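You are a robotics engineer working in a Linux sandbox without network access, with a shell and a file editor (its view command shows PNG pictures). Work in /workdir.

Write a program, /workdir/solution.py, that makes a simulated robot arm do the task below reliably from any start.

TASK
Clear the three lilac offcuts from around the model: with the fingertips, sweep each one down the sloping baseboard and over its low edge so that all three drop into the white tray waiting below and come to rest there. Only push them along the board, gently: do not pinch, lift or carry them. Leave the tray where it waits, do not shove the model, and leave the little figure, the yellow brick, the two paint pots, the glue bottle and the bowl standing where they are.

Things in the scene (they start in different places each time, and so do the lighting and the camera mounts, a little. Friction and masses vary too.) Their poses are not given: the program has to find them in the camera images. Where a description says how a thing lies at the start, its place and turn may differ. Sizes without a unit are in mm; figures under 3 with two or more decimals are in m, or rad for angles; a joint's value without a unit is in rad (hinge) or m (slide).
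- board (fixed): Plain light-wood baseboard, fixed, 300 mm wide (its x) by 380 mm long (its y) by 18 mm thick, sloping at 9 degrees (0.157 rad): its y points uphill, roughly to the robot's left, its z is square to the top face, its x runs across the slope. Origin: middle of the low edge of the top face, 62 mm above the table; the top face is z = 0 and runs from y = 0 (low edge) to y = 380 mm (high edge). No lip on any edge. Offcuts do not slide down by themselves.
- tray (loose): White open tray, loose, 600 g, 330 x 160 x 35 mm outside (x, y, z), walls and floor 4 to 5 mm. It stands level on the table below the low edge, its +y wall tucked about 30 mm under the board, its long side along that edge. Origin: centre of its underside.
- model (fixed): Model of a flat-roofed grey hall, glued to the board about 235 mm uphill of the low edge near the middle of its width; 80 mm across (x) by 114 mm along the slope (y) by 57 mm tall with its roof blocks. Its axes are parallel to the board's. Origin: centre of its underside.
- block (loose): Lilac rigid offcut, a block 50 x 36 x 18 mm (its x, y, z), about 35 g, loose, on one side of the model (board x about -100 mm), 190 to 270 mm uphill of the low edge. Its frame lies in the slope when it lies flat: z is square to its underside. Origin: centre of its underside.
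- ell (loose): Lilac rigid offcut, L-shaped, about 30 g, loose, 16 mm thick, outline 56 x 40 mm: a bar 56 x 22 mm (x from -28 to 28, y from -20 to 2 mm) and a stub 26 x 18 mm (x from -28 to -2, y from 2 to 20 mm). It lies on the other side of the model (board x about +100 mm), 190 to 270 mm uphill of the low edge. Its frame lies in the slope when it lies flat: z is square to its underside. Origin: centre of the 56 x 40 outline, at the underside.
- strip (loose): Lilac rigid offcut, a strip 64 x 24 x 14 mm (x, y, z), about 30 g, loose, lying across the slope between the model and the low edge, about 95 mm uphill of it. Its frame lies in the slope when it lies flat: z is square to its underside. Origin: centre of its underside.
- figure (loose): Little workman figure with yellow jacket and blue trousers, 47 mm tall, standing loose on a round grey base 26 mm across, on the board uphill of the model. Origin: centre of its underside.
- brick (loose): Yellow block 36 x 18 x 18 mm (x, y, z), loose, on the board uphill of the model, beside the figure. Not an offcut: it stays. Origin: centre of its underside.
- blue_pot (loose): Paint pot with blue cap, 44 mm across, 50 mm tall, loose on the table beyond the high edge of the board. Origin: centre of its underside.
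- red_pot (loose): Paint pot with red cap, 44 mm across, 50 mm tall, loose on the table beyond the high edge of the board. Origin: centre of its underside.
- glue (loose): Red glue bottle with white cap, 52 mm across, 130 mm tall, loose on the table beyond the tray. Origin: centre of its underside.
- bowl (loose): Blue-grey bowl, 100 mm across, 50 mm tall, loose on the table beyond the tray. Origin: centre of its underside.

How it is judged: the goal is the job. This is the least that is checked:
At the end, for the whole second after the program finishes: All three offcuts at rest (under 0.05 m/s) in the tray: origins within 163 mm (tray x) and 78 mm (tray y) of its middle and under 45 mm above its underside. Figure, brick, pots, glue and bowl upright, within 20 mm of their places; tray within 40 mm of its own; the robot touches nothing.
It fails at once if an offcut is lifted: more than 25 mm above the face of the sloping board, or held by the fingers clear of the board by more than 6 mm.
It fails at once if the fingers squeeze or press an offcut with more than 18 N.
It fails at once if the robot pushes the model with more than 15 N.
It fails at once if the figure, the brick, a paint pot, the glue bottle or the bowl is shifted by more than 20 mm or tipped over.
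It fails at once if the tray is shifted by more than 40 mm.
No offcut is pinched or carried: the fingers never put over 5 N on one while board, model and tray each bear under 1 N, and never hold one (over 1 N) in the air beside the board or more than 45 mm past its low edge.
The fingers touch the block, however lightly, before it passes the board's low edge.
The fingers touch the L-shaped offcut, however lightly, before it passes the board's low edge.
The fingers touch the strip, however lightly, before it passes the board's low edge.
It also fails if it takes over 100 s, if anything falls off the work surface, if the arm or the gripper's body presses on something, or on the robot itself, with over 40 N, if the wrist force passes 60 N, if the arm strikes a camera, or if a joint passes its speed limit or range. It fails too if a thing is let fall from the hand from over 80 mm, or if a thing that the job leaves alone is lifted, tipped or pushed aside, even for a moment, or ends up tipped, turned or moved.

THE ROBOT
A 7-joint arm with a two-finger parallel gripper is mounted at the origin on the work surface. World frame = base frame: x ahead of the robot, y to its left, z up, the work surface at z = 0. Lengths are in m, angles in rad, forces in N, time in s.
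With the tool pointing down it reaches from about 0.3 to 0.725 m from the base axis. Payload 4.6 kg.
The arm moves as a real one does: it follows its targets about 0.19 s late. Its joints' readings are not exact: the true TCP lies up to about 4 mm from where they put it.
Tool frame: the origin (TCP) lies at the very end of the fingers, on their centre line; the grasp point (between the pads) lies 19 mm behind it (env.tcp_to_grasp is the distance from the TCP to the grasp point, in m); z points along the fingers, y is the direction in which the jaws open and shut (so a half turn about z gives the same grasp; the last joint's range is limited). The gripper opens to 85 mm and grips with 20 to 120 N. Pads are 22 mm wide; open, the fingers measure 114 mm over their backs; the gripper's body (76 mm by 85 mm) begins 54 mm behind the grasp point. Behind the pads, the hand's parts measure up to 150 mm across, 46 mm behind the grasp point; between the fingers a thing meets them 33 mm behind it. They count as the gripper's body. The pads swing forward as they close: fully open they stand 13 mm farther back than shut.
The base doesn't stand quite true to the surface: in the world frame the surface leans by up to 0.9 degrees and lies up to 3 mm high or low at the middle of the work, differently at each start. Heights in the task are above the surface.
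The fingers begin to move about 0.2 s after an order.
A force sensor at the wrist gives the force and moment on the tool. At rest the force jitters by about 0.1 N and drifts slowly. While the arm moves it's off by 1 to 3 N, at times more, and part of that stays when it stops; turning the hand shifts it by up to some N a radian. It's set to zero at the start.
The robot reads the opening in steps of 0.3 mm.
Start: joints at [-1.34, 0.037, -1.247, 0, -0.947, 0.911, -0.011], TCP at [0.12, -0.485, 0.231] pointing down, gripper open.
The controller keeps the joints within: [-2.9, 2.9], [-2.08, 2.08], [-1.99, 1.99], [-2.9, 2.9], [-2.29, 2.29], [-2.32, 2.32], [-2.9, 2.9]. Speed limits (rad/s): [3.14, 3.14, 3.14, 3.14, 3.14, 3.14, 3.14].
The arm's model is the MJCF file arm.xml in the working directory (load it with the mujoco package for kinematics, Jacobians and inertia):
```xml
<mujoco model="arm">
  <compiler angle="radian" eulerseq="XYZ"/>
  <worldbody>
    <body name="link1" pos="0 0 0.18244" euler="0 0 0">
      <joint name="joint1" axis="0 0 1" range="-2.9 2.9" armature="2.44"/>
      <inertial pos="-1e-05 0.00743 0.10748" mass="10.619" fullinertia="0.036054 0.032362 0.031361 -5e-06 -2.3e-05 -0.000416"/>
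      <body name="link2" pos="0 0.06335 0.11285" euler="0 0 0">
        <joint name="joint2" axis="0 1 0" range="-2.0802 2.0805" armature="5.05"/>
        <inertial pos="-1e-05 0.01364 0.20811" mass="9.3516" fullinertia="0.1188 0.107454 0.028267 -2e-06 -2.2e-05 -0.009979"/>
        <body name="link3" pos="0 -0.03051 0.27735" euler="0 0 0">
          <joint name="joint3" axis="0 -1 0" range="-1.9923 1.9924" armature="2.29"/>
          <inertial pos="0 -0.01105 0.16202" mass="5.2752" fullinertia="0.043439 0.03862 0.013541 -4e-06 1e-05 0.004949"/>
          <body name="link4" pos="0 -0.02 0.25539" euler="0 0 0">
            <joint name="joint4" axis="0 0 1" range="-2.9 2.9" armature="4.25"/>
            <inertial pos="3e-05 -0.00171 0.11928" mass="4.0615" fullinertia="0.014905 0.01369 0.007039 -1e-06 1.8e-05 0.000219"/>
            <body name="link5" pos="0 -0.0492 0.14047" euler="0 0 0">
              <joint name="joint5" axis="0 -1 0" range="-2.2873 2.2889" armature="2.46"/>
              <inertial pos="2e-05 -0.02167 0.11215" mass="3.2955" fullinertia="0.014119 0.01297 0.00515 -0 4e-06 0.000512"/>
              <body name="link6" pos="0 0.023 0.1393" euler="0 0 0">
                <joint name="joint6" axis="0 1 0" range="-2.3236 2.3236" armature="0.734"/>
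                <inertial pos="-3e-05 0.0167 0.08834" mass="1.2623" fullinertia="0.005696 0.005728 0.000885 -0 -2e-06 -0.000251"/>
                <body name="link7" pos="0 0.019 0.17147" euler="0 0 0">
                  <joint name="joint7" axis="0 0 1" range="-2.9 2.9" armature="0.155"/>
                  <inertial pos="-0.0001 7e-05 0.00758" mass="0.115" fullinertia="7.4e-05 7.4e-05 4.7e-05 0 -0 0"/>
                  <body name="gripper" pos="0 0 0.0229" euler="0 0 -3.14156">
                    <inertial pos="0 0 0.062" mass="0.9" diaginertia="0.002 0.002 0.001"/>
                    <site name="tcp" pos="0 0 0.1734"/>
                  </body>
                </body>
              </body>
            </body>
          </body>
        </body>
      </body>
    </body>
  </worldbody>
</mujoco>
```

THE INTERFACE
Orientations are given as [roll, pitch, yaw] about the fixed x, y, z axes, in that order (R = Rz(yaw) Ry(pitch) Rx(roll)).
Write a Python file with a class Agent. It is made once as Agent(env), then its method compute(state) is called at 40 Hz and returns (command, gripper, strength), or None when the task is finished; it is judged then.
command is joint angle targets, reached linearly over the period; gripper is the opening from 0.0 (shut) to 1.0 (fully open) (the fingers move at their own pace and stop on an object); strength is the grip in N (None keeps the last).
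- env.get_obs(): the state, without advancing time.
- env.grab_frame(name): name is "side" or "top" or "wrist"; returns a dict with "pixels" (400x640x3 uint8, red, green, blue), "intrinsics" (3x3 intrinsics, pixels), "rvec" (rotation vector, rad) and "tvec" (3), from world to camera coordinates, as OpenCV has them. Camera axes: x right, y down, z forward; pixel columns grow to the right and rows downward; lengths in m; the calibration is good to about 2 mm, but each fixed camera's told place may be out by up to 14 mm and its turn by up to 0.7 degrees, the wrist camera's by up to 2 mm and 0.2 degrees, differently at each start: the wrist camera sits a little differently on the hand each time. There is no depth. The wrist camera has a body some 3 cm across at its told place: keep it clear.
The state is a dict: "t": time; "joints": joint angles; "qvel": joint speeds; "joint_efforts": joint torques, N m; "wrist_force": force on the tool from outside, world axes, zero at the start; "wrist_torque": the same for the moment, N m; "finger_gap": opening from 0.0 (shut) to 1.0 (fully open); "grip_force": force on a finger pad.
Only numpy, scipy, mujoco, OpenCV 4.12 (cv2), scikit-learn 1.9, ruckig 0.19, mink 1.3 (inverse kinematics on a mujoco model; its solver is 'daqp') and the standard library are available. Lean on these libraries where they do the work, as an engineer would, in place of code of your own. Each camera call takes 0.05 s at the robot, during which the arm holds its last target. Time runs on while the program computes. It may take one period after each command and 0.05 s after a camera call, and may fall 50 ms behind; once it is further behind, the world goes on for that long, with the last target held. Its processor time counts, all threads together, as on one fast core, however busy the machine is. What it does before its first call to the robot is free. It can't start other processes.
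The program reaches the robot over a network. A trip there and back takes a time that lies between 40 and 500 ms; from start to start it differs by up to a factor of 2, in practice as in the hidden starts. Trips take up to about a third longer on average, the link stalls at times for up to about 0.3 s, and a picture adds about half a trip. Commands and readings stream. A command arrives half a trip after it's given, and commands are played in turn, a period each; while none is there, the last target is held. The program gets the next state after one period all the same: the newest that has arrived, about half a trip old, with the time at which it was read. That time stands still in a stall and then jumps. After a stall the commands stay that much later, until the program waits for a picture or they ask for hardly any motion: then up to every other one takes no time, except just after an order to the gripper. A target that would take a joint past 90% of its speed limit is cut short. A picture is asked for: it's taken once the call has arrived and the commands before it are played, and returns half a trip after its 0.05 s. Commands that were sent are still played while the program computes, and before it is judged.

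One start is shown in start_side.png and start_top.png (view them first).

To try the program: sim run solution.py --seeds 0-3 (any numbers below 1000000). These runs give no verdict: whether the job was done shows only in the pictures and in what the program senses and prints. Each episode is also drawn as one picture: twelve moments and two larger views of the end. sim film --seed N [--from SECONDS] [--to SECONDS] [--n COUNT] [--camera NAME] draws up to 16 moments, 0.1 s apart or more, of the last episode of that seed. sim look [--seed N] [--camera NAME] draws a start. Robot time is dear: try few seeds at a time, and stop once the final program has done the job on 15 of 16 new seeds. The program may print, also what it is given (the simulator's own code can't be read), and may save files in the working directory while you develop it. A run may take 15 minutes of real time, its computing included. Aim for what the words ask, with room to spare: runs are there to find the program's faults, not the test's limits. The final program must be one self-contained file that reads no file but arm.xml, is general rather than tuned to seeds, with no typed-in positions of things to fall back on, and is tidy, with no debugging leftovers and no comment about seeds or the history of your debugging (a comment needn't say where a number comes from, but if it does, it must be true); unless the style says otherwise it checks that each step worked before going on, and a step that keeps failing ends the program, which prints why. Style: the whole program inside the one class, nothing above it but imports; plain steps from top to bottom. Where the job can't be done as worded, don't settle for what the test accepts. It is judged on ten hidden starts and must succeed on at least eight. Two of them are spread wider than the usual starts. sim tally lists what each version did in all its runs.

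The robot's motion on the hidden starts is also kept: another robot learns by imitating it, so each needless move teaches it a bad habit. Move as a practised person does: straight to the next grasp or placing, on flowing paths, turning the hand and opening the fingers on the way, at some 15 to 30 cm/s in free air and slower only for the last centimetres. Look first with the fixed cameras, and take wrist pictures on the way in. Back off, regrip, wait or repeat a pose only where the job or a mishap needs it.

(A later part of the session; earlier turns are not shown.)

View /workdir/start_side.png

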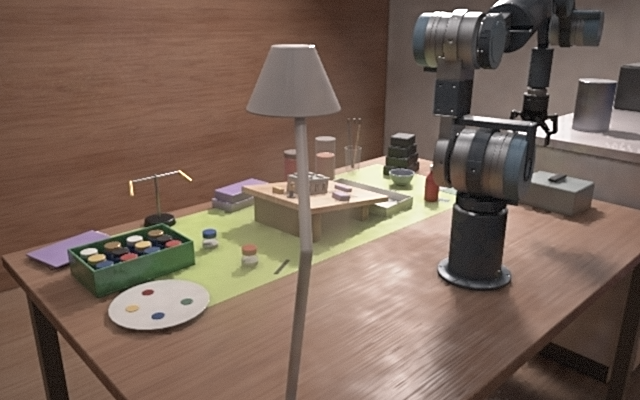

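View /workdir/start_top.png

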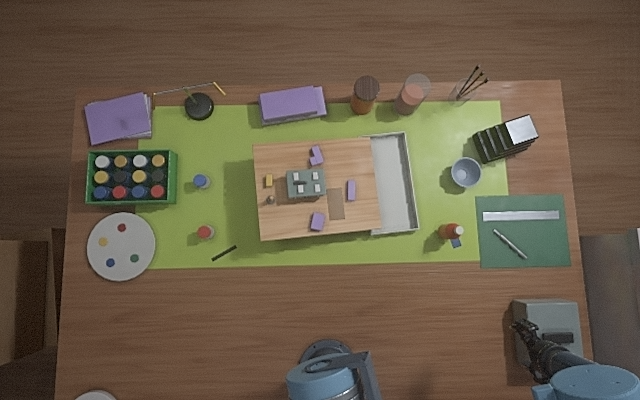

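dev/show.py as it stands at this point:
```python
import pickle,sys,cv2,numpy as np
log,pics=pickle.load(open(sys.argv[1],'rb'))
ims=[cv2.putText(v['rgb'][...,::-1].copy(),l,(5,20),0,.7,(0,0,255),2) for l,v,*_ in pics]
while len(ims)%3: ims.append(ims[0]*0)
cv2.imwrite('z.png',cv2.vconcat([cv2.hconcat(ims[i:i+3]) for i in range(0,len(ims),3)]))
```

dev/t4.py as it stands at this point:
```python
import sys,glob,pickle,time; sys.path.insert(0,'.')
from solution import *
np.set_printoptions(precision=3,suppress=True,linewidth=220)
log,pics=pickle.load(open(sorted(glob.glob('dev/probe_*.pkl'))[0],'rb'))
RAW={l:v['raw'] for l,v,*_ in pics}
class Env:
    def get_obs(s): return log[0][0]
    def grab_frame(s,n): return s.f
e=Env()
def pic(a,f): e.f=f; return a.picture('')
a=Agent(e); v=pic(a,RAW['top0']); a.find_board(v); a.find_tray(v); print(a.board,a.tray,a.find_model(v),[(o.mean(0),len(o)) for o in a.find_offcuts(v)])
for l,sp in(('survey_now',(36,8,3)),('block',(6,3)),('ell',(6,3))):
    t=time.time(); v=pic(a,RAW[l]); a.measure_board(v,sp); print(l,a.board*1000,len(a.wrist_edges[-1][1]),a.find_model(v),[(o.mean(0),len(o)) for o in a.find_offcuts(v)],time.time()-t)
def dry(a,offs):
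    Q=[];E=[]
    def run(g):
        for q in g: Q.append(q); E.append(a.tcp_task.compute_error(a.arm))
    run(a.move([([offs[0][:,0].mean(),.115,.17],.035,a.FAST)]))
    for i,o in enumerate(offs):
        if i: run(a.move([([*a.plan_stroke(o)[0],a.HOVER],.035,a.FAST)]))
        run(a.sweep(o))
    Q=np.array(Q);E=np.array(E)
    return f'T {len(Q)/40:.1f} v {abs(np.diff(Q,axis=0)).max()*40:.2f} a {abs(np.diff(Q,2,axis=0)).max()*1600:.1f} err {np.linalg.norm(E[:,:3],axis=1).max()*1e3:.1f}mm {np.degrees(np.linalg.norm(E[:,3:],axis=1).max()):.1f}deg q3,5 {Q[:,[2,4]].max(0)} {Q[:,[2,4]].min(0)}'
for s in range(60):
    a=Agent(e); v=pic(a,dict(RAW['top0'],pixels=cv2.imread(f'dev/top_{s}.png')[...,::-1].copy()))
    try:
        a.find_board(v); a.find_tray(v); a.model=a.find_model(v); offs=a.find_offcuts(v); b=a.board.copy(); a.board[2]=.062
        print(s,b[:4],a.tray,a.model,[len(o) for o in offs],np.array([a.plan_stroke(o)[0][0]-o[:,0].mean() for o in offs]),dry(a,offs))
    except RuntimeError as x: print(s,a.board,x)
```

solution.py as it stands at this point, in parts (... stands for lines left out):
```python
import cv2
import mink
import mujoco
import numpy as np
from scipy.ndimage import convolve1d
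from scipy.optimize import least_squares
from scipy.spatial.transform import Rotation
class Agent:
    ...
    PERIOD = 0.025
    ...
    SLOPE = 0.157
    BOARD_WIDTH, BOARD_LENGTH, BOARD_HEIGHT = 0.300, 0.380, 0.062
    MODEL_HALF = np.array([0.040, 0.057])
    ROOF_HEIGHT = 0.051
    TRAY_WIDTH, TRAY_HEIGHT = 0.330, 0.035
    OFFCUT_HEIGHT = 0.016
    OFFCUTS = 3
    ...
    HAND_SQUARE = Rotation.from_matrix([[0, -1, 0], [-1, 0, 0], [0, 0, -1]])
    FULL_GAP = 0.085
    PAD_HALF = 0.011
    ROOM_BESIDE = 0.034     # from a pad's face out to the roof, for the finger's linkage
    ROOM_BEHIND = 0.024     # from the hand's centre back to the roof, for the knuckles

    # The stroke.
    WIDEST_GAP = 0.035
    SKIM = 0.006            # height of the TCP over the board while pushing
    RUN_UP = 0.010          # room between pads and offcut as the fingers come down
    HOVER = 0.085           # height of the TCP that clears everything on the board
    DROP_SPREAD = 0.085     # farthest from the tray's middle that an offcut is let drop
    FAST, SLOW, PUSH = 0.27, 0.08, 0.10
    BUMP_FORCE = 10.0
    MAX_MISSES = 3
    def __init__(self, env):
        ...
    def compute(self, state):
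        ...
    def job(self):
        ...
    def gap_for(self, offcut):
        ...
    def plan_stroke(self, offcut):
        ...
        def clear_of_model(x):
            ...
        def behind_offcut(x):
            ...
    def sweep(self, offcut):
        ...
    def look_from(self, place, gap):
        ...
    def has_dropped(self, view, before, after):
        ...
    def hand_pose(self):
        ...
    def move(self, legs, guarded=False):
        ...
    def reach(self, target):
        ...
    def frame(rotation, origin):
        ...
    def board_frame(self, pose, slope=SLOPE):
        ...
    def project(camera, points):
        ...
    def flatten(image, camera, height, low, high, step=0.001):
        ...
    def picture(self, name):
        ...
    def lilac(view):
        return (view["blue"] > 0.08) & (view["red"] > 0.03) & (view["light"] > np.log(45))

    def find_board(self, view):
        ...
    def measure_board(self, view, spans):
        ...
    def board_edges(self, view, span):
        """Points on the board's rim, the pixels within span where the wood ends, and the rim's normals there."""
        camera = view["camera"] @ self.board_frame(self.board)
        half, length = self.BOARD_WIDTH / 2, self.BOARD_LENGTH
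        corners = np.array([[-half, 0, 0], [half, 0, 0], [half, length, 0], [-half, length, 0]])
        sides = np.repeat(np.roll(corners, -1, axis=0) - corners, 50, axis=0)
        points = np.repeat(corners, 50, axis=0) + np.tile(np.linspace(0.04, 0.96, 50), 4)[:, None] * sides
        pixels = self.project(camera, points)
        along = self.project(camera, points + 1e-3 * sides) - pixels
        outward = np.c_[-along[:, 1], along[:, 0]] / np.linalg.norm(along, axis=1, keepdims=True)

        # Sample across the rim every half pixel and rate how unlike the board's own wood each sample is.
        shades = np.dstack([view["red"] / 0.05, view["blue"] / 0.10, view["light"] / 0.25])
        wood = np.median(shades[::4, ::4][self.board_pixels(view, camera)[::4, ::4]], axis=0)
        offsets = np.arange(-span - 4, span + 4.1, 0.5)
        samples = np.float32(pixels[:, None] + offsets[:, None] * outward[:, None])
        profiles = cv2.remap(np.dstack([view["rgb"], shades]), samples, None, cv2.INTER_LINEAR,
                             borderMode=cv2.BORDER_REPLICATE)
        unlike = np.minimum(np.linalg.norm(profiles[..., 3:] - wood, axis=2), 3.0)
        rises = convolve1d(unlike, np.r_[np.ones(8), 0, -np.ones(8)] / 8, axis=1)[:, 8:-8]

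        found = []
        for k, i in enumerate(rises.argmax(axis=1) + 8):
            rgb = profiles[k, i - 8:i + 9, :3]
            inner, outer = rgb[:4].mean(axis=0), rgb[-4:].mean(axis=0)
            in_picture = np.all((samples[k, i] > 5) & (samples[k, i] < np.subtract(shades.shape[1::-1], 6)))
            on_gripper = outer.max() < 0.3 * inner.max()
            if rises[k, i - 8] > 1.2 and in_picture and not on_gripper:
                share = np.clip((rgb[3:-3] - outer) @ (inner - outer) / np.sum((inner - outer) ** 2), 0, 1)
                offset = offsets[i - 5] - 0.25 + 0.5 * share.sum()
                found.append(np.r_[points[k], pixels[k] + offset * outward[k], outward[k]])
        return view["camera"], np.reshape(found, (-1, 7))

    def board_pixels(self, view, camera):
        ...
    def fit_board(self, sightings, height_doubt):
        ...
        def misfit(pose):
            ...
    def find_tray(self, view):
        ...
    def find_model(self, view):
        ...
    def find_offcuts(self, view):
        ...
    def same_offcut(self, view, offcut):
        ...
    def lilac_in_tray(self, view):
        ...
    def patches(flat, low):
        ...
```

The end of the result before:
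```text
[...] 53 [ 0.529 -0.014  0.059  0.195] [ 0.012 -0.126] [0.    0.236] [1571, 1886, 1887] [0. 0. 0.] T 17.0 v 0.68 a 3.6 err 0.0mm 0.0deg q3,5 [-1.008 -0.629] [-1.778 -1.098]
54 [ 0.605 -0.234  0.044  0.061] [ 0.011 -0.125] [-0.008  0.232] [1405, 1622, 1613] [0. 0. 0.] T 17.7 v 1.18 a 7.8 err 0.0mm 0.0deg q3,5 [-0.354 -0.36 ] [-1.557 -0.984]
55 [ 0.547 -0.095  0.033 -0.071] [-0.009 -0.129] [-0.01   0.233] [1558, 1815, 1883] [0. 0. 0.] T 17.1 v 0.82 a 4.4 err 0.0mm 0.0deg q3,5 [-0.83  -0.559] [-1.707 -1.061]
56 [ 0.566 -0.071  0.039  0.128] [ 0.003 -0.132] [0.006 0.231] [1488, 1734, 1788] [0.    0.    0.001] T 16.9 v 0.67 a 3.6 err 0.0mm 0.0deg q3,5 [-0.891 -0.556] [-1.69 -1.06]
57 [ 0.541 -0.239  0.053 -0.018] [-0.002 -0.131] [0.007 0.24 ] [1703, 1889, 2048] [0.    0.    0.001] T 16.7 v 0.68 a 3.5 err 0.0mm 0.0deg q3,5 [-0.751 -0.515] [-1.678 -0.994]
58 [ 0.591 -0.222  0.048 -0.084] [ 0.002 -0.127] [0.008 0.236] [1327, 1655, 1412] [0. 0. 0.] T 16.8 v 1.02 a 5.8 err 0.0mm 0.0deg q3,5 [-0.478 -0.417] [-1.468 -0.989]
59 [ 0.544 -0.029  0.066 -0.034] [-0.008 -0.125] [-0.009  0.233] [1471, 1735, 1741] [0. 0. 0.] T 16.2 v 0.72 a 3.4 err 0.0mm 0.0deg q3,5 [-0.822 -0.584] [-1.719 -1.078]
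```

```bash
cd /workdir; cat > dev/t5.py <<'E'
exec(open('dev/t4.py').read().split("a=Agent(e)")[0])
a=Agent(e); a.board=np.array([0.5869,-0.2225,0.0646,-0.1141,0.0087,0.0008]); 
import matplotlib; 
E
python - <<'E'
s=open('solution.py').read()
old=s[s.index("        found = []\n"):s.index('        return view["camera"], np.reshape(found')]
new='''        # Take each profile's sharpest rise, and place the edge where its colour is half-way over.
        found = []
        for k, i in enumerate(rises.argmax(axis=1) + 12):
            rgb = profiles[k, i - 12:i + 13, :3]
            inner, outer = rgb[2:6].mean(axis=0), rgb[-5:-1].mean(axis=0)
            in_picture = np.all((samples[k, i] > 6) & (samples[k, i] < np.subtract(shades.shape[1::-1], 7)))
            on_gripper = outer.max() < 0.3 * inner.max()
            if rises[k, i - 12] > 1.2 and in_picture and not on_gripper:
                share = (rgb[6:-5] - outer) @ (inner - outer) / np.sum((inner - outer) ** 2)
                j = np.argmax(share < 0.5)
                if j > 0:
                    offset = offsets[i - 6 + j] - 0.5 * (0.5 - share[j]) / (share[j - 1] - share[j])
                    found.append(np.r_[points[k], pixels[k] + offset * outward[k], outward[k]])
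'''
s=s.replace(old,new).replace("np.arange(-span - 4, span + 4.1, 0.5)","np.arange(-span - 6, span + 6.1, 0.5)").replace("[:, 8:-8]","[:, 12:-12]")
s=s.replace('(view["blue"] > 0.08) & (view["red"] > 0.03) &','(view["blue"] > 0.02) & (view["red"] + view["blue"] > 0.15) &')
open('solution.py','w').write(s)
E
cat > dev/t5.py <<'E'
exec(open('dev/t4.py').read().split("a=Agent(e)")[0])
a=Agent(e); v=pic(a,RAW['top0']); a.find_board(v)
B0=a.board_frame([0.5871,-0.2224,0.0643,-0.1125,0.0083,0.0019])
TP=B0@np.array([(-.08,.04,.0007,1),(-.115,.33,.0007,1),(.115,.33,.0018,1),(.1,.04,.0018,1)]).T
ims=[]
for l,sp in(('survey_now',(36,8,3)),('block',(6,3)),('ell',(6,3))):
    v=pic(a,RAW[l]); a.measure_board(v,sp); print(l,a.board*1000,(np.linalg.inv(a.board_frame(a.board))@TP)[2]*1000)
    c,ed=a.wrist_edges[-1]; r=np.sum((a.project(c@a.board_frame(a.board),ed[:,:3])-ed[:,3:5])*ed[:,5:],axis=1); print(np.round(r,1))
    im=cv2.resize(RAW[l]['pixels'][...,::-1].copy(),None,fx=2,fy=2,interpolation=cv2.INTER_CUBIC)
    for p in ed[:,3:5]: cv2.circle(im,tuple(np.int32((p+.5)*2)),2,(0,0,255),-1)
    cs,_=cv2.findContours(cv2.resize(np.uint8(a.lilac(v)),None,fx=2,fy=2),cv2.RETR_LIST,1); cv2.drawContours(im,cs,-1,(255,255,0))
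    ims.append(im)
cv2.imwrite('z.png',cv2.vconcat(ims))
E
python dev/t5.py
```

View /workdir/z.png

```text
survey_now [ 587.    -221.933   64.106 -113.729    4.503    2.669] [1.108 2.222 3.355 2.233]
[-0.7 -0.1 -0.1 -0.4 -0.2 -0.1  0.1 -0.1  0.1  0.  -0.1 -0.3  0.1 -0.3 -0.1  0.4  0.  -0.1 -0.1  0.   0.  -0.1 -0.1 -0.1  0.2 -0.  -0.  -0.   0.2  0.3  0.1  0.   0.  -0.3  0.1  0.2  0.3  0.2  0.2  0.2 -0.   0.2  0.2
  0.1  0.1  0.   0.1  0.2  0.2 -1.2 -3.9 -3.4  0.3  0.1  0.2  0.1 -0.2 -0.1  0.   0.1  0.2  0.1 -0.   0.6  0.3  0.6  0.5  0.5  0.6  0.5  0.7  0.2 -0.3 -0.3 -0.4 -0.6 -0.9 -0.6 -0.6 -0.4 -0.3 -0.2 -0.2 -0.2  0.6  0.1
 -0.  -0.   0.3 -0.  -0.4 -0.5 -0.2 -0.6 -0.6 -0.5  0.1  1.   0.7  0.4 -0.1 -0.2 -0.   0.4  0.8  0.7  0.6  0.4  0.4  0.3  0.4  0.   0.  -0.3 -0.3 -0.3 -0.3 -0.4 -0.3 -0.4  0.  -0.  -0.2 -0.2 -0.1  0. ]
block [ 587.019 -221.821   63.166 -114.677   13.481    1.589] [1.712 0.212 1.295 2.799]
[-0.1 -0.2 -2.2 -1.6 -0.5 -0.5 -0.6 -0.7 -0.5 -0.5 -0.2 -0.2 -0.1 -0.3 -0.1  0.1  0.2  0.1 -0.1  0.2  0.   0.1  0.5 -0.3  2.9  0.4  0.4  0.3  0.3  0.1  0.1  0.2  0.1  0.   0.1 -0.1 -0.   0.1 -0.  -0.  -0.1  0.   0.1
  0.1  0.1  0.2  0.3  0.4  0.3  0.  -0.1  0.1 -0.   0.1  0. ]
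ell [ 586.769 -221.78    63.311 -115.365   10.609   -2.766] [2.04  1.389 1.393 2.282]
[-0.1 -0.  -0.2 -0.  -0.1 -0.1  0.1  0.2  0.3  0.6  0.5  0.4  0.5  0.5  0.5  0.3  0.   0.2  0.1 -0.3 -0.1 -0.   0.  -1.6 -0.   0.4  0.4  0.4  0.4  0.2  0.4 -0.5 -0.3 -0.2 -0.2  0.1  0.1  0.1  0.1  0.1 -0.1 -1.  -3.5
 -0.   0.3  0.1  0.2  0.3  0.3  0.4  0.4  0.6  0.8  0.3 -1.1  0.6 -0.1  0.1  0.4  0.2  0.3 -0.1]
```

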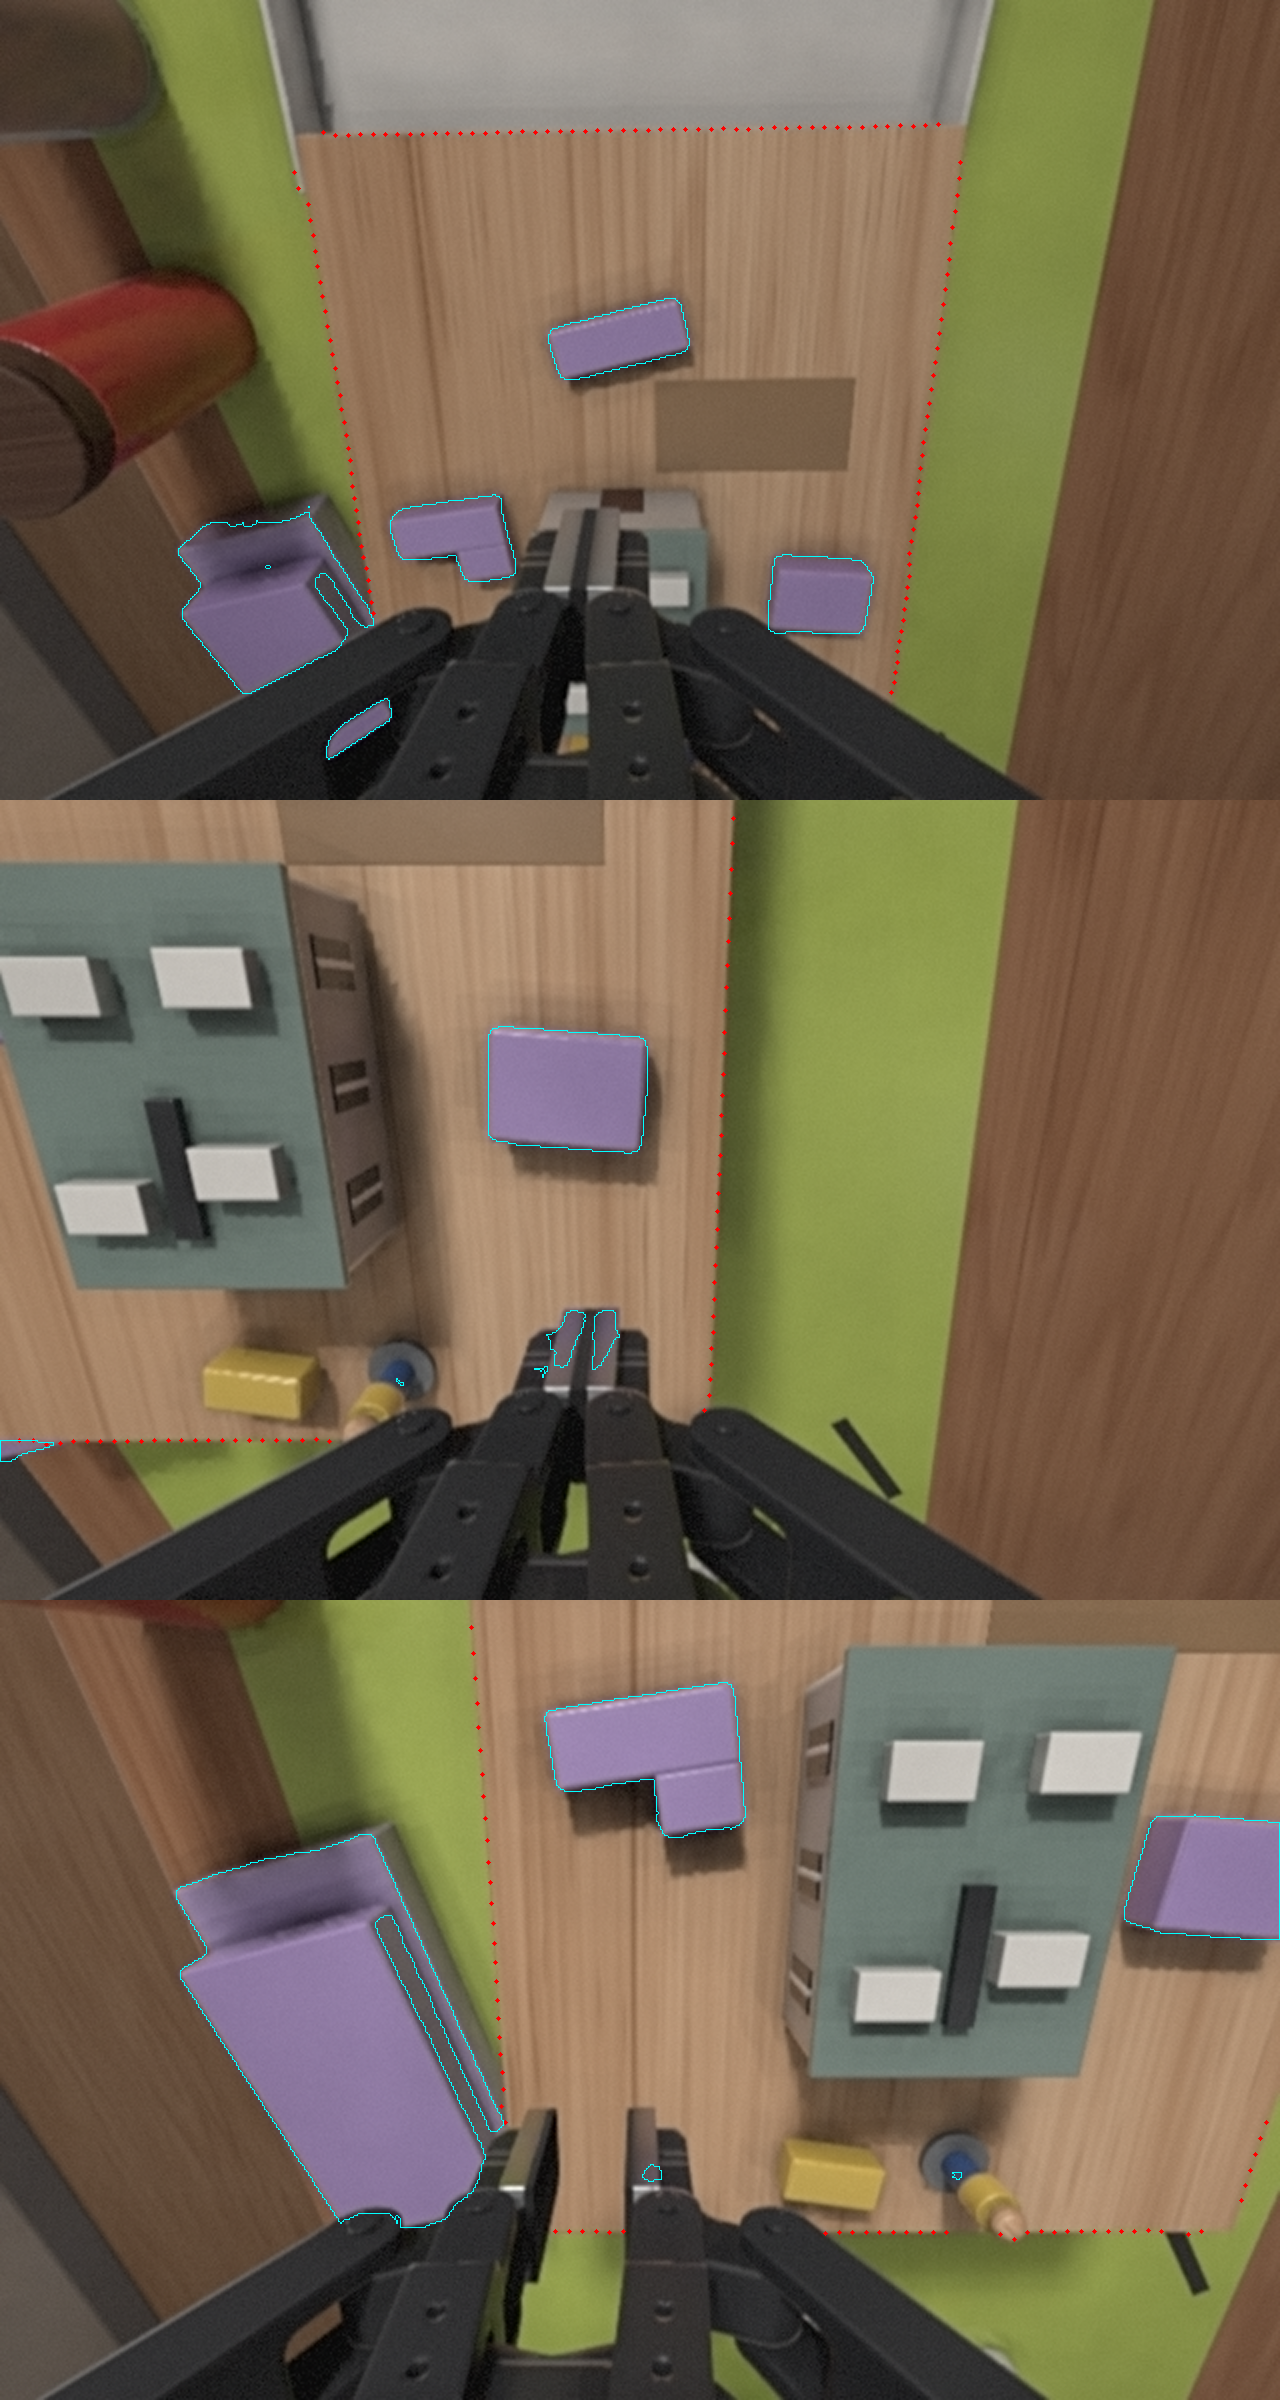

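```bash
cd /workdir; sed -i 's/SKIM = 0.006  /SKIM = 0.0065 /' solution.py; cat > dev/log_tail.py <<'E'


import pickle,time
Core=Agent
class Agent(Core):
    def __init__(self,env):
        self.log=[];self.pics=[];self.strokes=[];self.tag=str(int(time.time()*1000))
        super().__init__(env)
    def picture(self,name):
        env=self.env; me=self
        class E:
            def grab_frame(s,n):
                f=env.grab_frame(n); me.pics.append((f"{n} {me.state['t']:.1f}",dict(rgb=f['pixels'],raw=f),None if me.board is None else me.board.copy())); return f
        self.env=E()
        try: return super().picture(name)
        finally: self.env=env
    def sweep(self,o):
        s,b,e=self.plan_stroke(o); n=len(self.log)
        yield from super().sweep(o)
        F=np.array([l[0]['wrist_force'] for l in self.log[n:]])
        print(f"t {self.state['t']:.1f} at",(o.mean(0)*1e3).round(),'area',len(o),'gap',round(self.gap_for(o)*1e3),'start',(s*1e3).round(),'end',(e*1e3).round(),'model',(self.model*1e3).round(),'board',(self.board*1e3).round(1).tolist(),'edges',len(self.wrist_edges[-1][1]),'F',np.linalg.norm(F-F[0],axis=1).max().round(1),'grip',round(max(l[0]['grip_force'] for l in self.log[n:]),2))
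    def has_dropped(self,v,b,a):
        print('   tray area',b.sum(),a.sum(),'fresh',(a & ~cv2.dilate(b.astype(np.uint8), np.ones((13, 13))).astype(bool)).sum()); return super().has_dropped(v,b,a)
    def compute(self,state):
        r=super().compute(state)
        if r is None: pickle.dump((self.log,self.pics),open(f'dev/run_{self.tag}.pkl','wb')); print(self.tag)
        else: self.log.append((dict(state),r[0].copy(),self.board.copy()))
        return r
E
cat solution.py dev/log_tail.py > dev/logged.py; sim run dev/logged.py --seeds 3; python dev/show.py $(ls dev/run_*.pkl|tail -1)
```

View /workdir/z.png

```text
seed 3: ran (21.82 s, 0.3 s of it while the program computed)
  peaks (forces smoothed over 0.04 s; joint_speed as a share of its limit): {'wrist_N': 1.24, 'joint_speed': 0.2}
  printed:
    t 6.7 at [22. 98.] area 1781 gap 35 start [ 22. 135.] end [22. 12.] model [ -4. 237.] board [584.4, -137.2, 61.4, 68.7, 0.5, -1.5] edges 118 F 2.5 grip 0.04
       tray area 0 1687 fresh 1687
    t 13.1 at [-106.  243.] area 2081 gap 34 start [-106.  287.] end [-79.  12.] model [ -2. 235.] board [584.1, -137.2, 61.1, 66.9, 3.9, -7.9] edges 49 F 2.2 grip 0.02
       tray area 1687 3825 fresh 2131
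    t 20.1 at [ 91. 267.] area 2038 gap 35 start [ 91. 316.] end [91. 12.] model [ -1. 235.] board [584.0, -137.1, 61.0, 67.6, 5.5, -11.4] edges 77 F 3.1 grip 0.16
       tray area 3825 5675 fresh 1588
    The offcuts are in the tray.
    1799218320167
seed 3 drawn, picture: /workdir/pics/film_3_3.png
1 run
```

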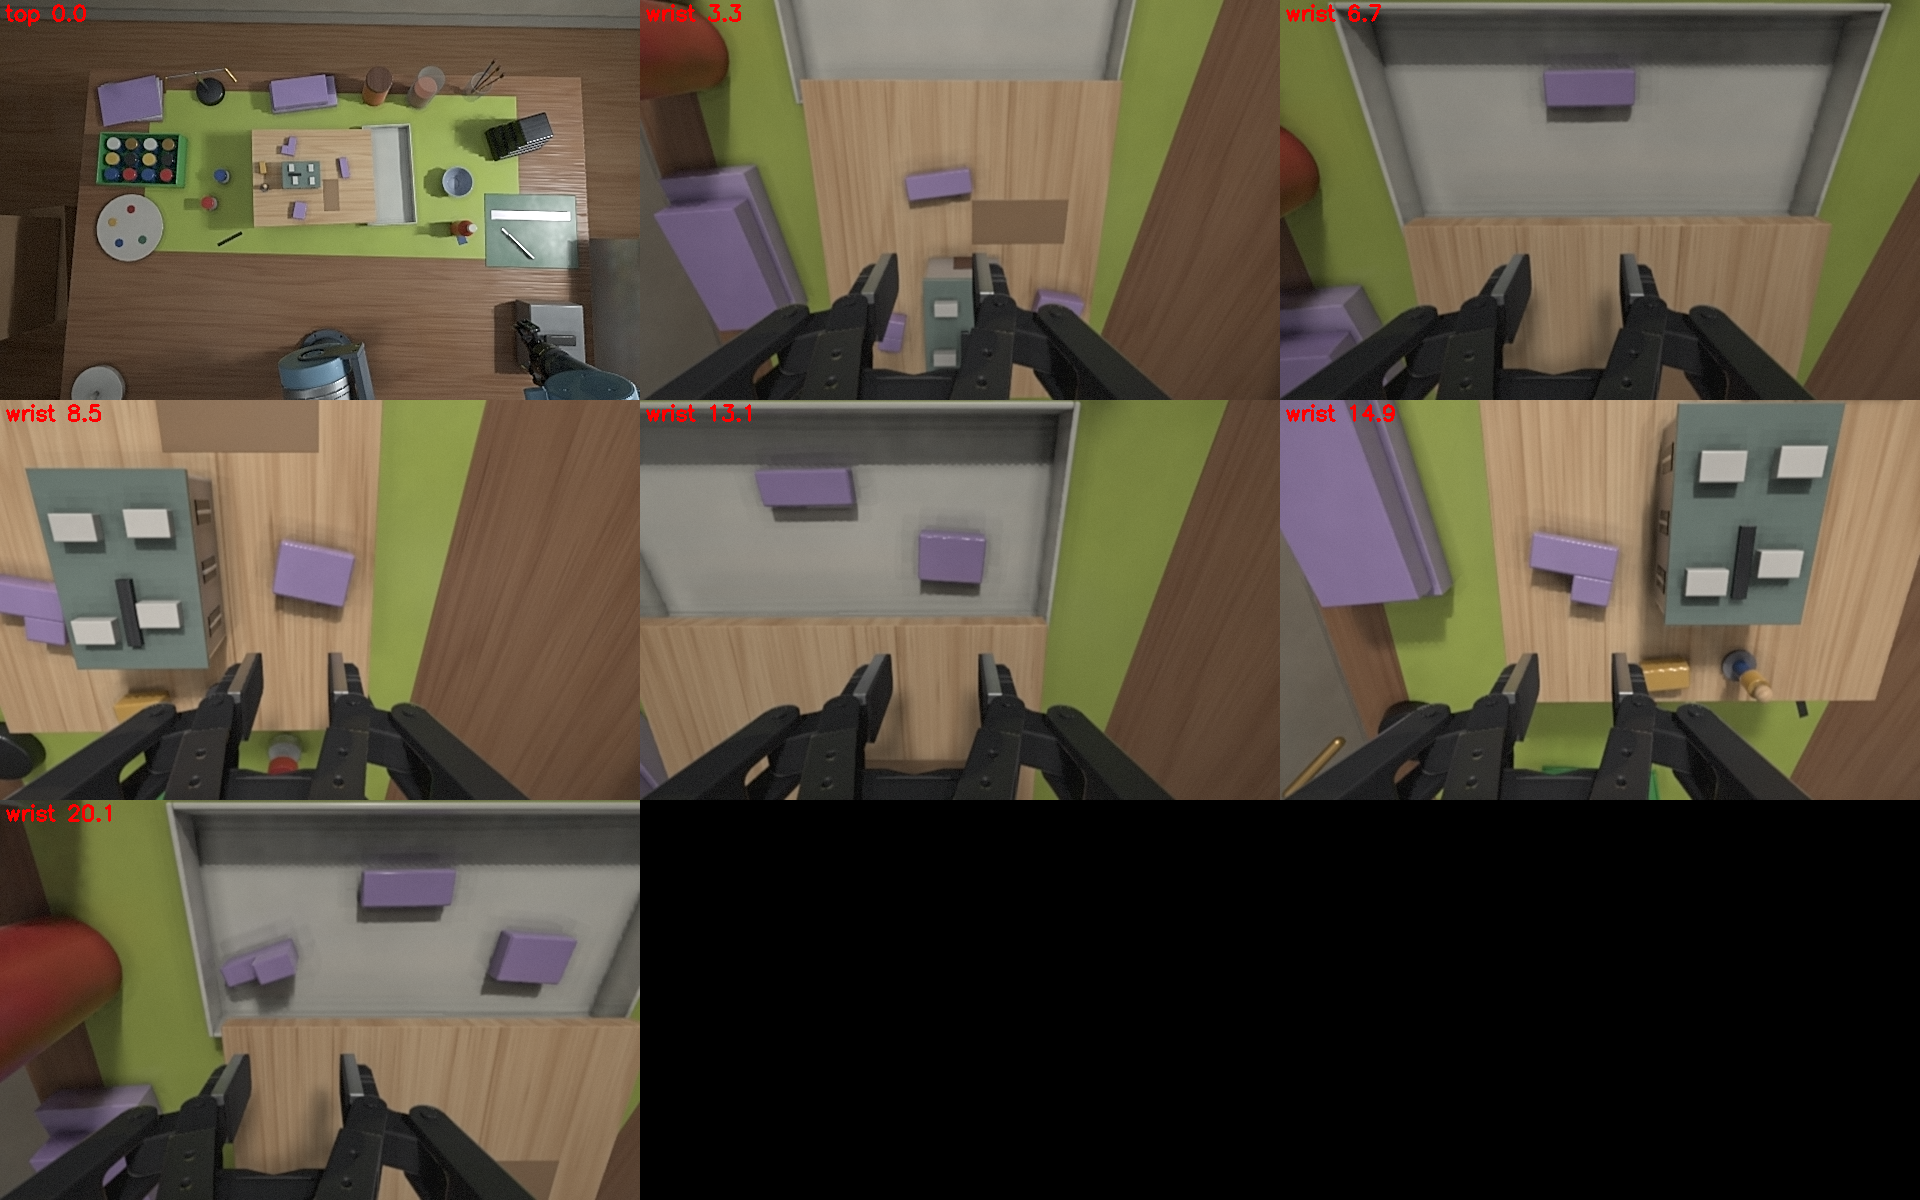

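```bash
cd /workdir; sim film --seed 3 --from 16 --to 20.5 --n 16 --camera wrist | tee /tmp/f; cp $(grep -o '/workdir/.*png' /tmp/f) z2.png; for s in 18 38 12; do sim run dev/logged.py --seeds $s; done
cat > dev/sheet.py <<'E'
import pickle,sys,cv2,glob,numpy as np
rows=[]
for f in sorted(glob.glob('dev/run_*.pkl'))[-int(sys.argv[1]):]:
    log,pics=pickle.load(open(f,'rb'))
    ims=[cv2.resize(v['rgb'][...,::-1],(400,250),interpolation=cv2.INTER_AREA) for l,v,*_ in pics]
    ims+= [ims[0]*0]*7
    rows.append(cv2.hconcat([ims[i] for i in (0,1,3,5,len(pics)-1)]))
cv2.imwrite('z.png',cv2.vconcat(rows))
E
python dev/sheet.py 3
```

View /workdir/z2.png

View /workdir/z.png

```text
picture: /workdir/pics/part_0_3.png
seed 18: ran (22.11 s, 0.47 s of it while the program computed)
  peaks (forces smoothed over 0.04 s; joint_speed as a share of its limit): {'wrist_N': 1.2, 'joint_speed': 0.23}
  printed:
    t 7.0 at [25. 88.] area 1786 gap 35 start [ 25. 123.] end [25. 12.] model [  7. 239.] board [514.3, -66.4, 65.8, -94.3, 0.6, 0.3] edges 120 F 3.5 grip 0.02
       tray area 0 1707 fresh 1707
    t 13.6 at [ 92. 241.] area 2087 gap 35 start [100. 294.] end [84. 12.] model [  8. 240.] board [513.8, -66.3, 65.4, -93.6, 5.8, -10.6] edges 70 F 2.6 grip 0.06
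       tray area 1707 3866 fresh 2151
    t 20.2 at [-99. 245.] area 2108 gap 32 start [-99. 289.] end [-86.  12.] model [  8. 239.] board [513.6, -66.4, 65.4, -94.0, 5.5, -12.1] edges 56 F 4.3 grip 0.22
       tray area 3866 6266 fresh 2106
    The offcuts are in the tray.
    1799218380500
seed 18 drawn, picture: /workdir/pics/film_4_18.png
1 run
seed 38: ran (21.56 s, 0.85 s of it while the program computed)
  peaks (forces smoothed over 0.04 s; joint_speed as a share of its limit): {'wrist_N': 1.03, 'joint_speed': 0.2}
  printed:
    t 6.8 at [-22.  97.] area 1712 gap 35 start [-22. 133.] end [-22.  12.] model [  5. 239.] board [601.2, -269.5, 69.2, 82.5, -14.4, -7.1] edges 123 F 3.7 grip 0.06
       tray area 0 1657 fresh 1657
    t 13.1 at [-103.  224.] area 2019 gap 34 start [-103.  269.] end [-86.  12.] model [  4. 237.] board [601.1, -269.5, 69.2, 81.1, -15.8, -8.2] edges 54 F 3.0 grip 0.06
       tray area 1657 3303 fresh 1630
    t 19.7 at [ 98. 239.] area 2114 gap 35 start [ 98. 290.] end [84. 12.] model [  5. 236.] board [601.4, -269.5, 69.0, 82.2, -14.0, -6.8] edges 72 F 3.6 grip 0.02
       tray area 3303 5362 fresh 1944
    The offcuts are in the tray.
    1799218424261
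seed 38 drawn, picture: /workdir/pics/film_5_38.png
1 run
seed 12: ran (22.41 s, 0.85 s of it while the program computed)
  peaks (forces smoothed over 0.04 s; joint_speed as a share of its limit): {'wrist_N': 1.16, 'joint_speed': 0.27}
  printed:
    t 7.2 at [-26. 105.] area 1799 gap 35 start [-26. 143.] end [-26.  12.] model [ -8. 233.] board [430.1, -2.2, 65.4, -61.4, -9.2, -2.8] edges 115 F 3.6 grip 0.14
       tray area 0 1656 fresh 1656
    t 13.9 at [104. 263.] area 2071 gap 35 start [104. 307.] end [94. 12.] model [ -7. 232.] board [429.3, -2.0, 64.6, -64.0, -6.0, -14.8] edges 68 F 3.2 grip 0.32
       tray area 1656 3811 fresh 2055
    t 20.8 at [-102.  266.] area 2121 gap 35 start [-102.  311.] end [-76.  12.] model [ -8. 233.] board [429.5, -2.0, 64.3, -64.3, -5.1, -13.6] edges 61 F 2.0 grip 0.17
       tray area 3811 6123 fresh 2122
    The offcuts are in the tray.
    1799218461147
seed 12 drawn, picture: /workdir/pics/film_6_12.png
1 run
```

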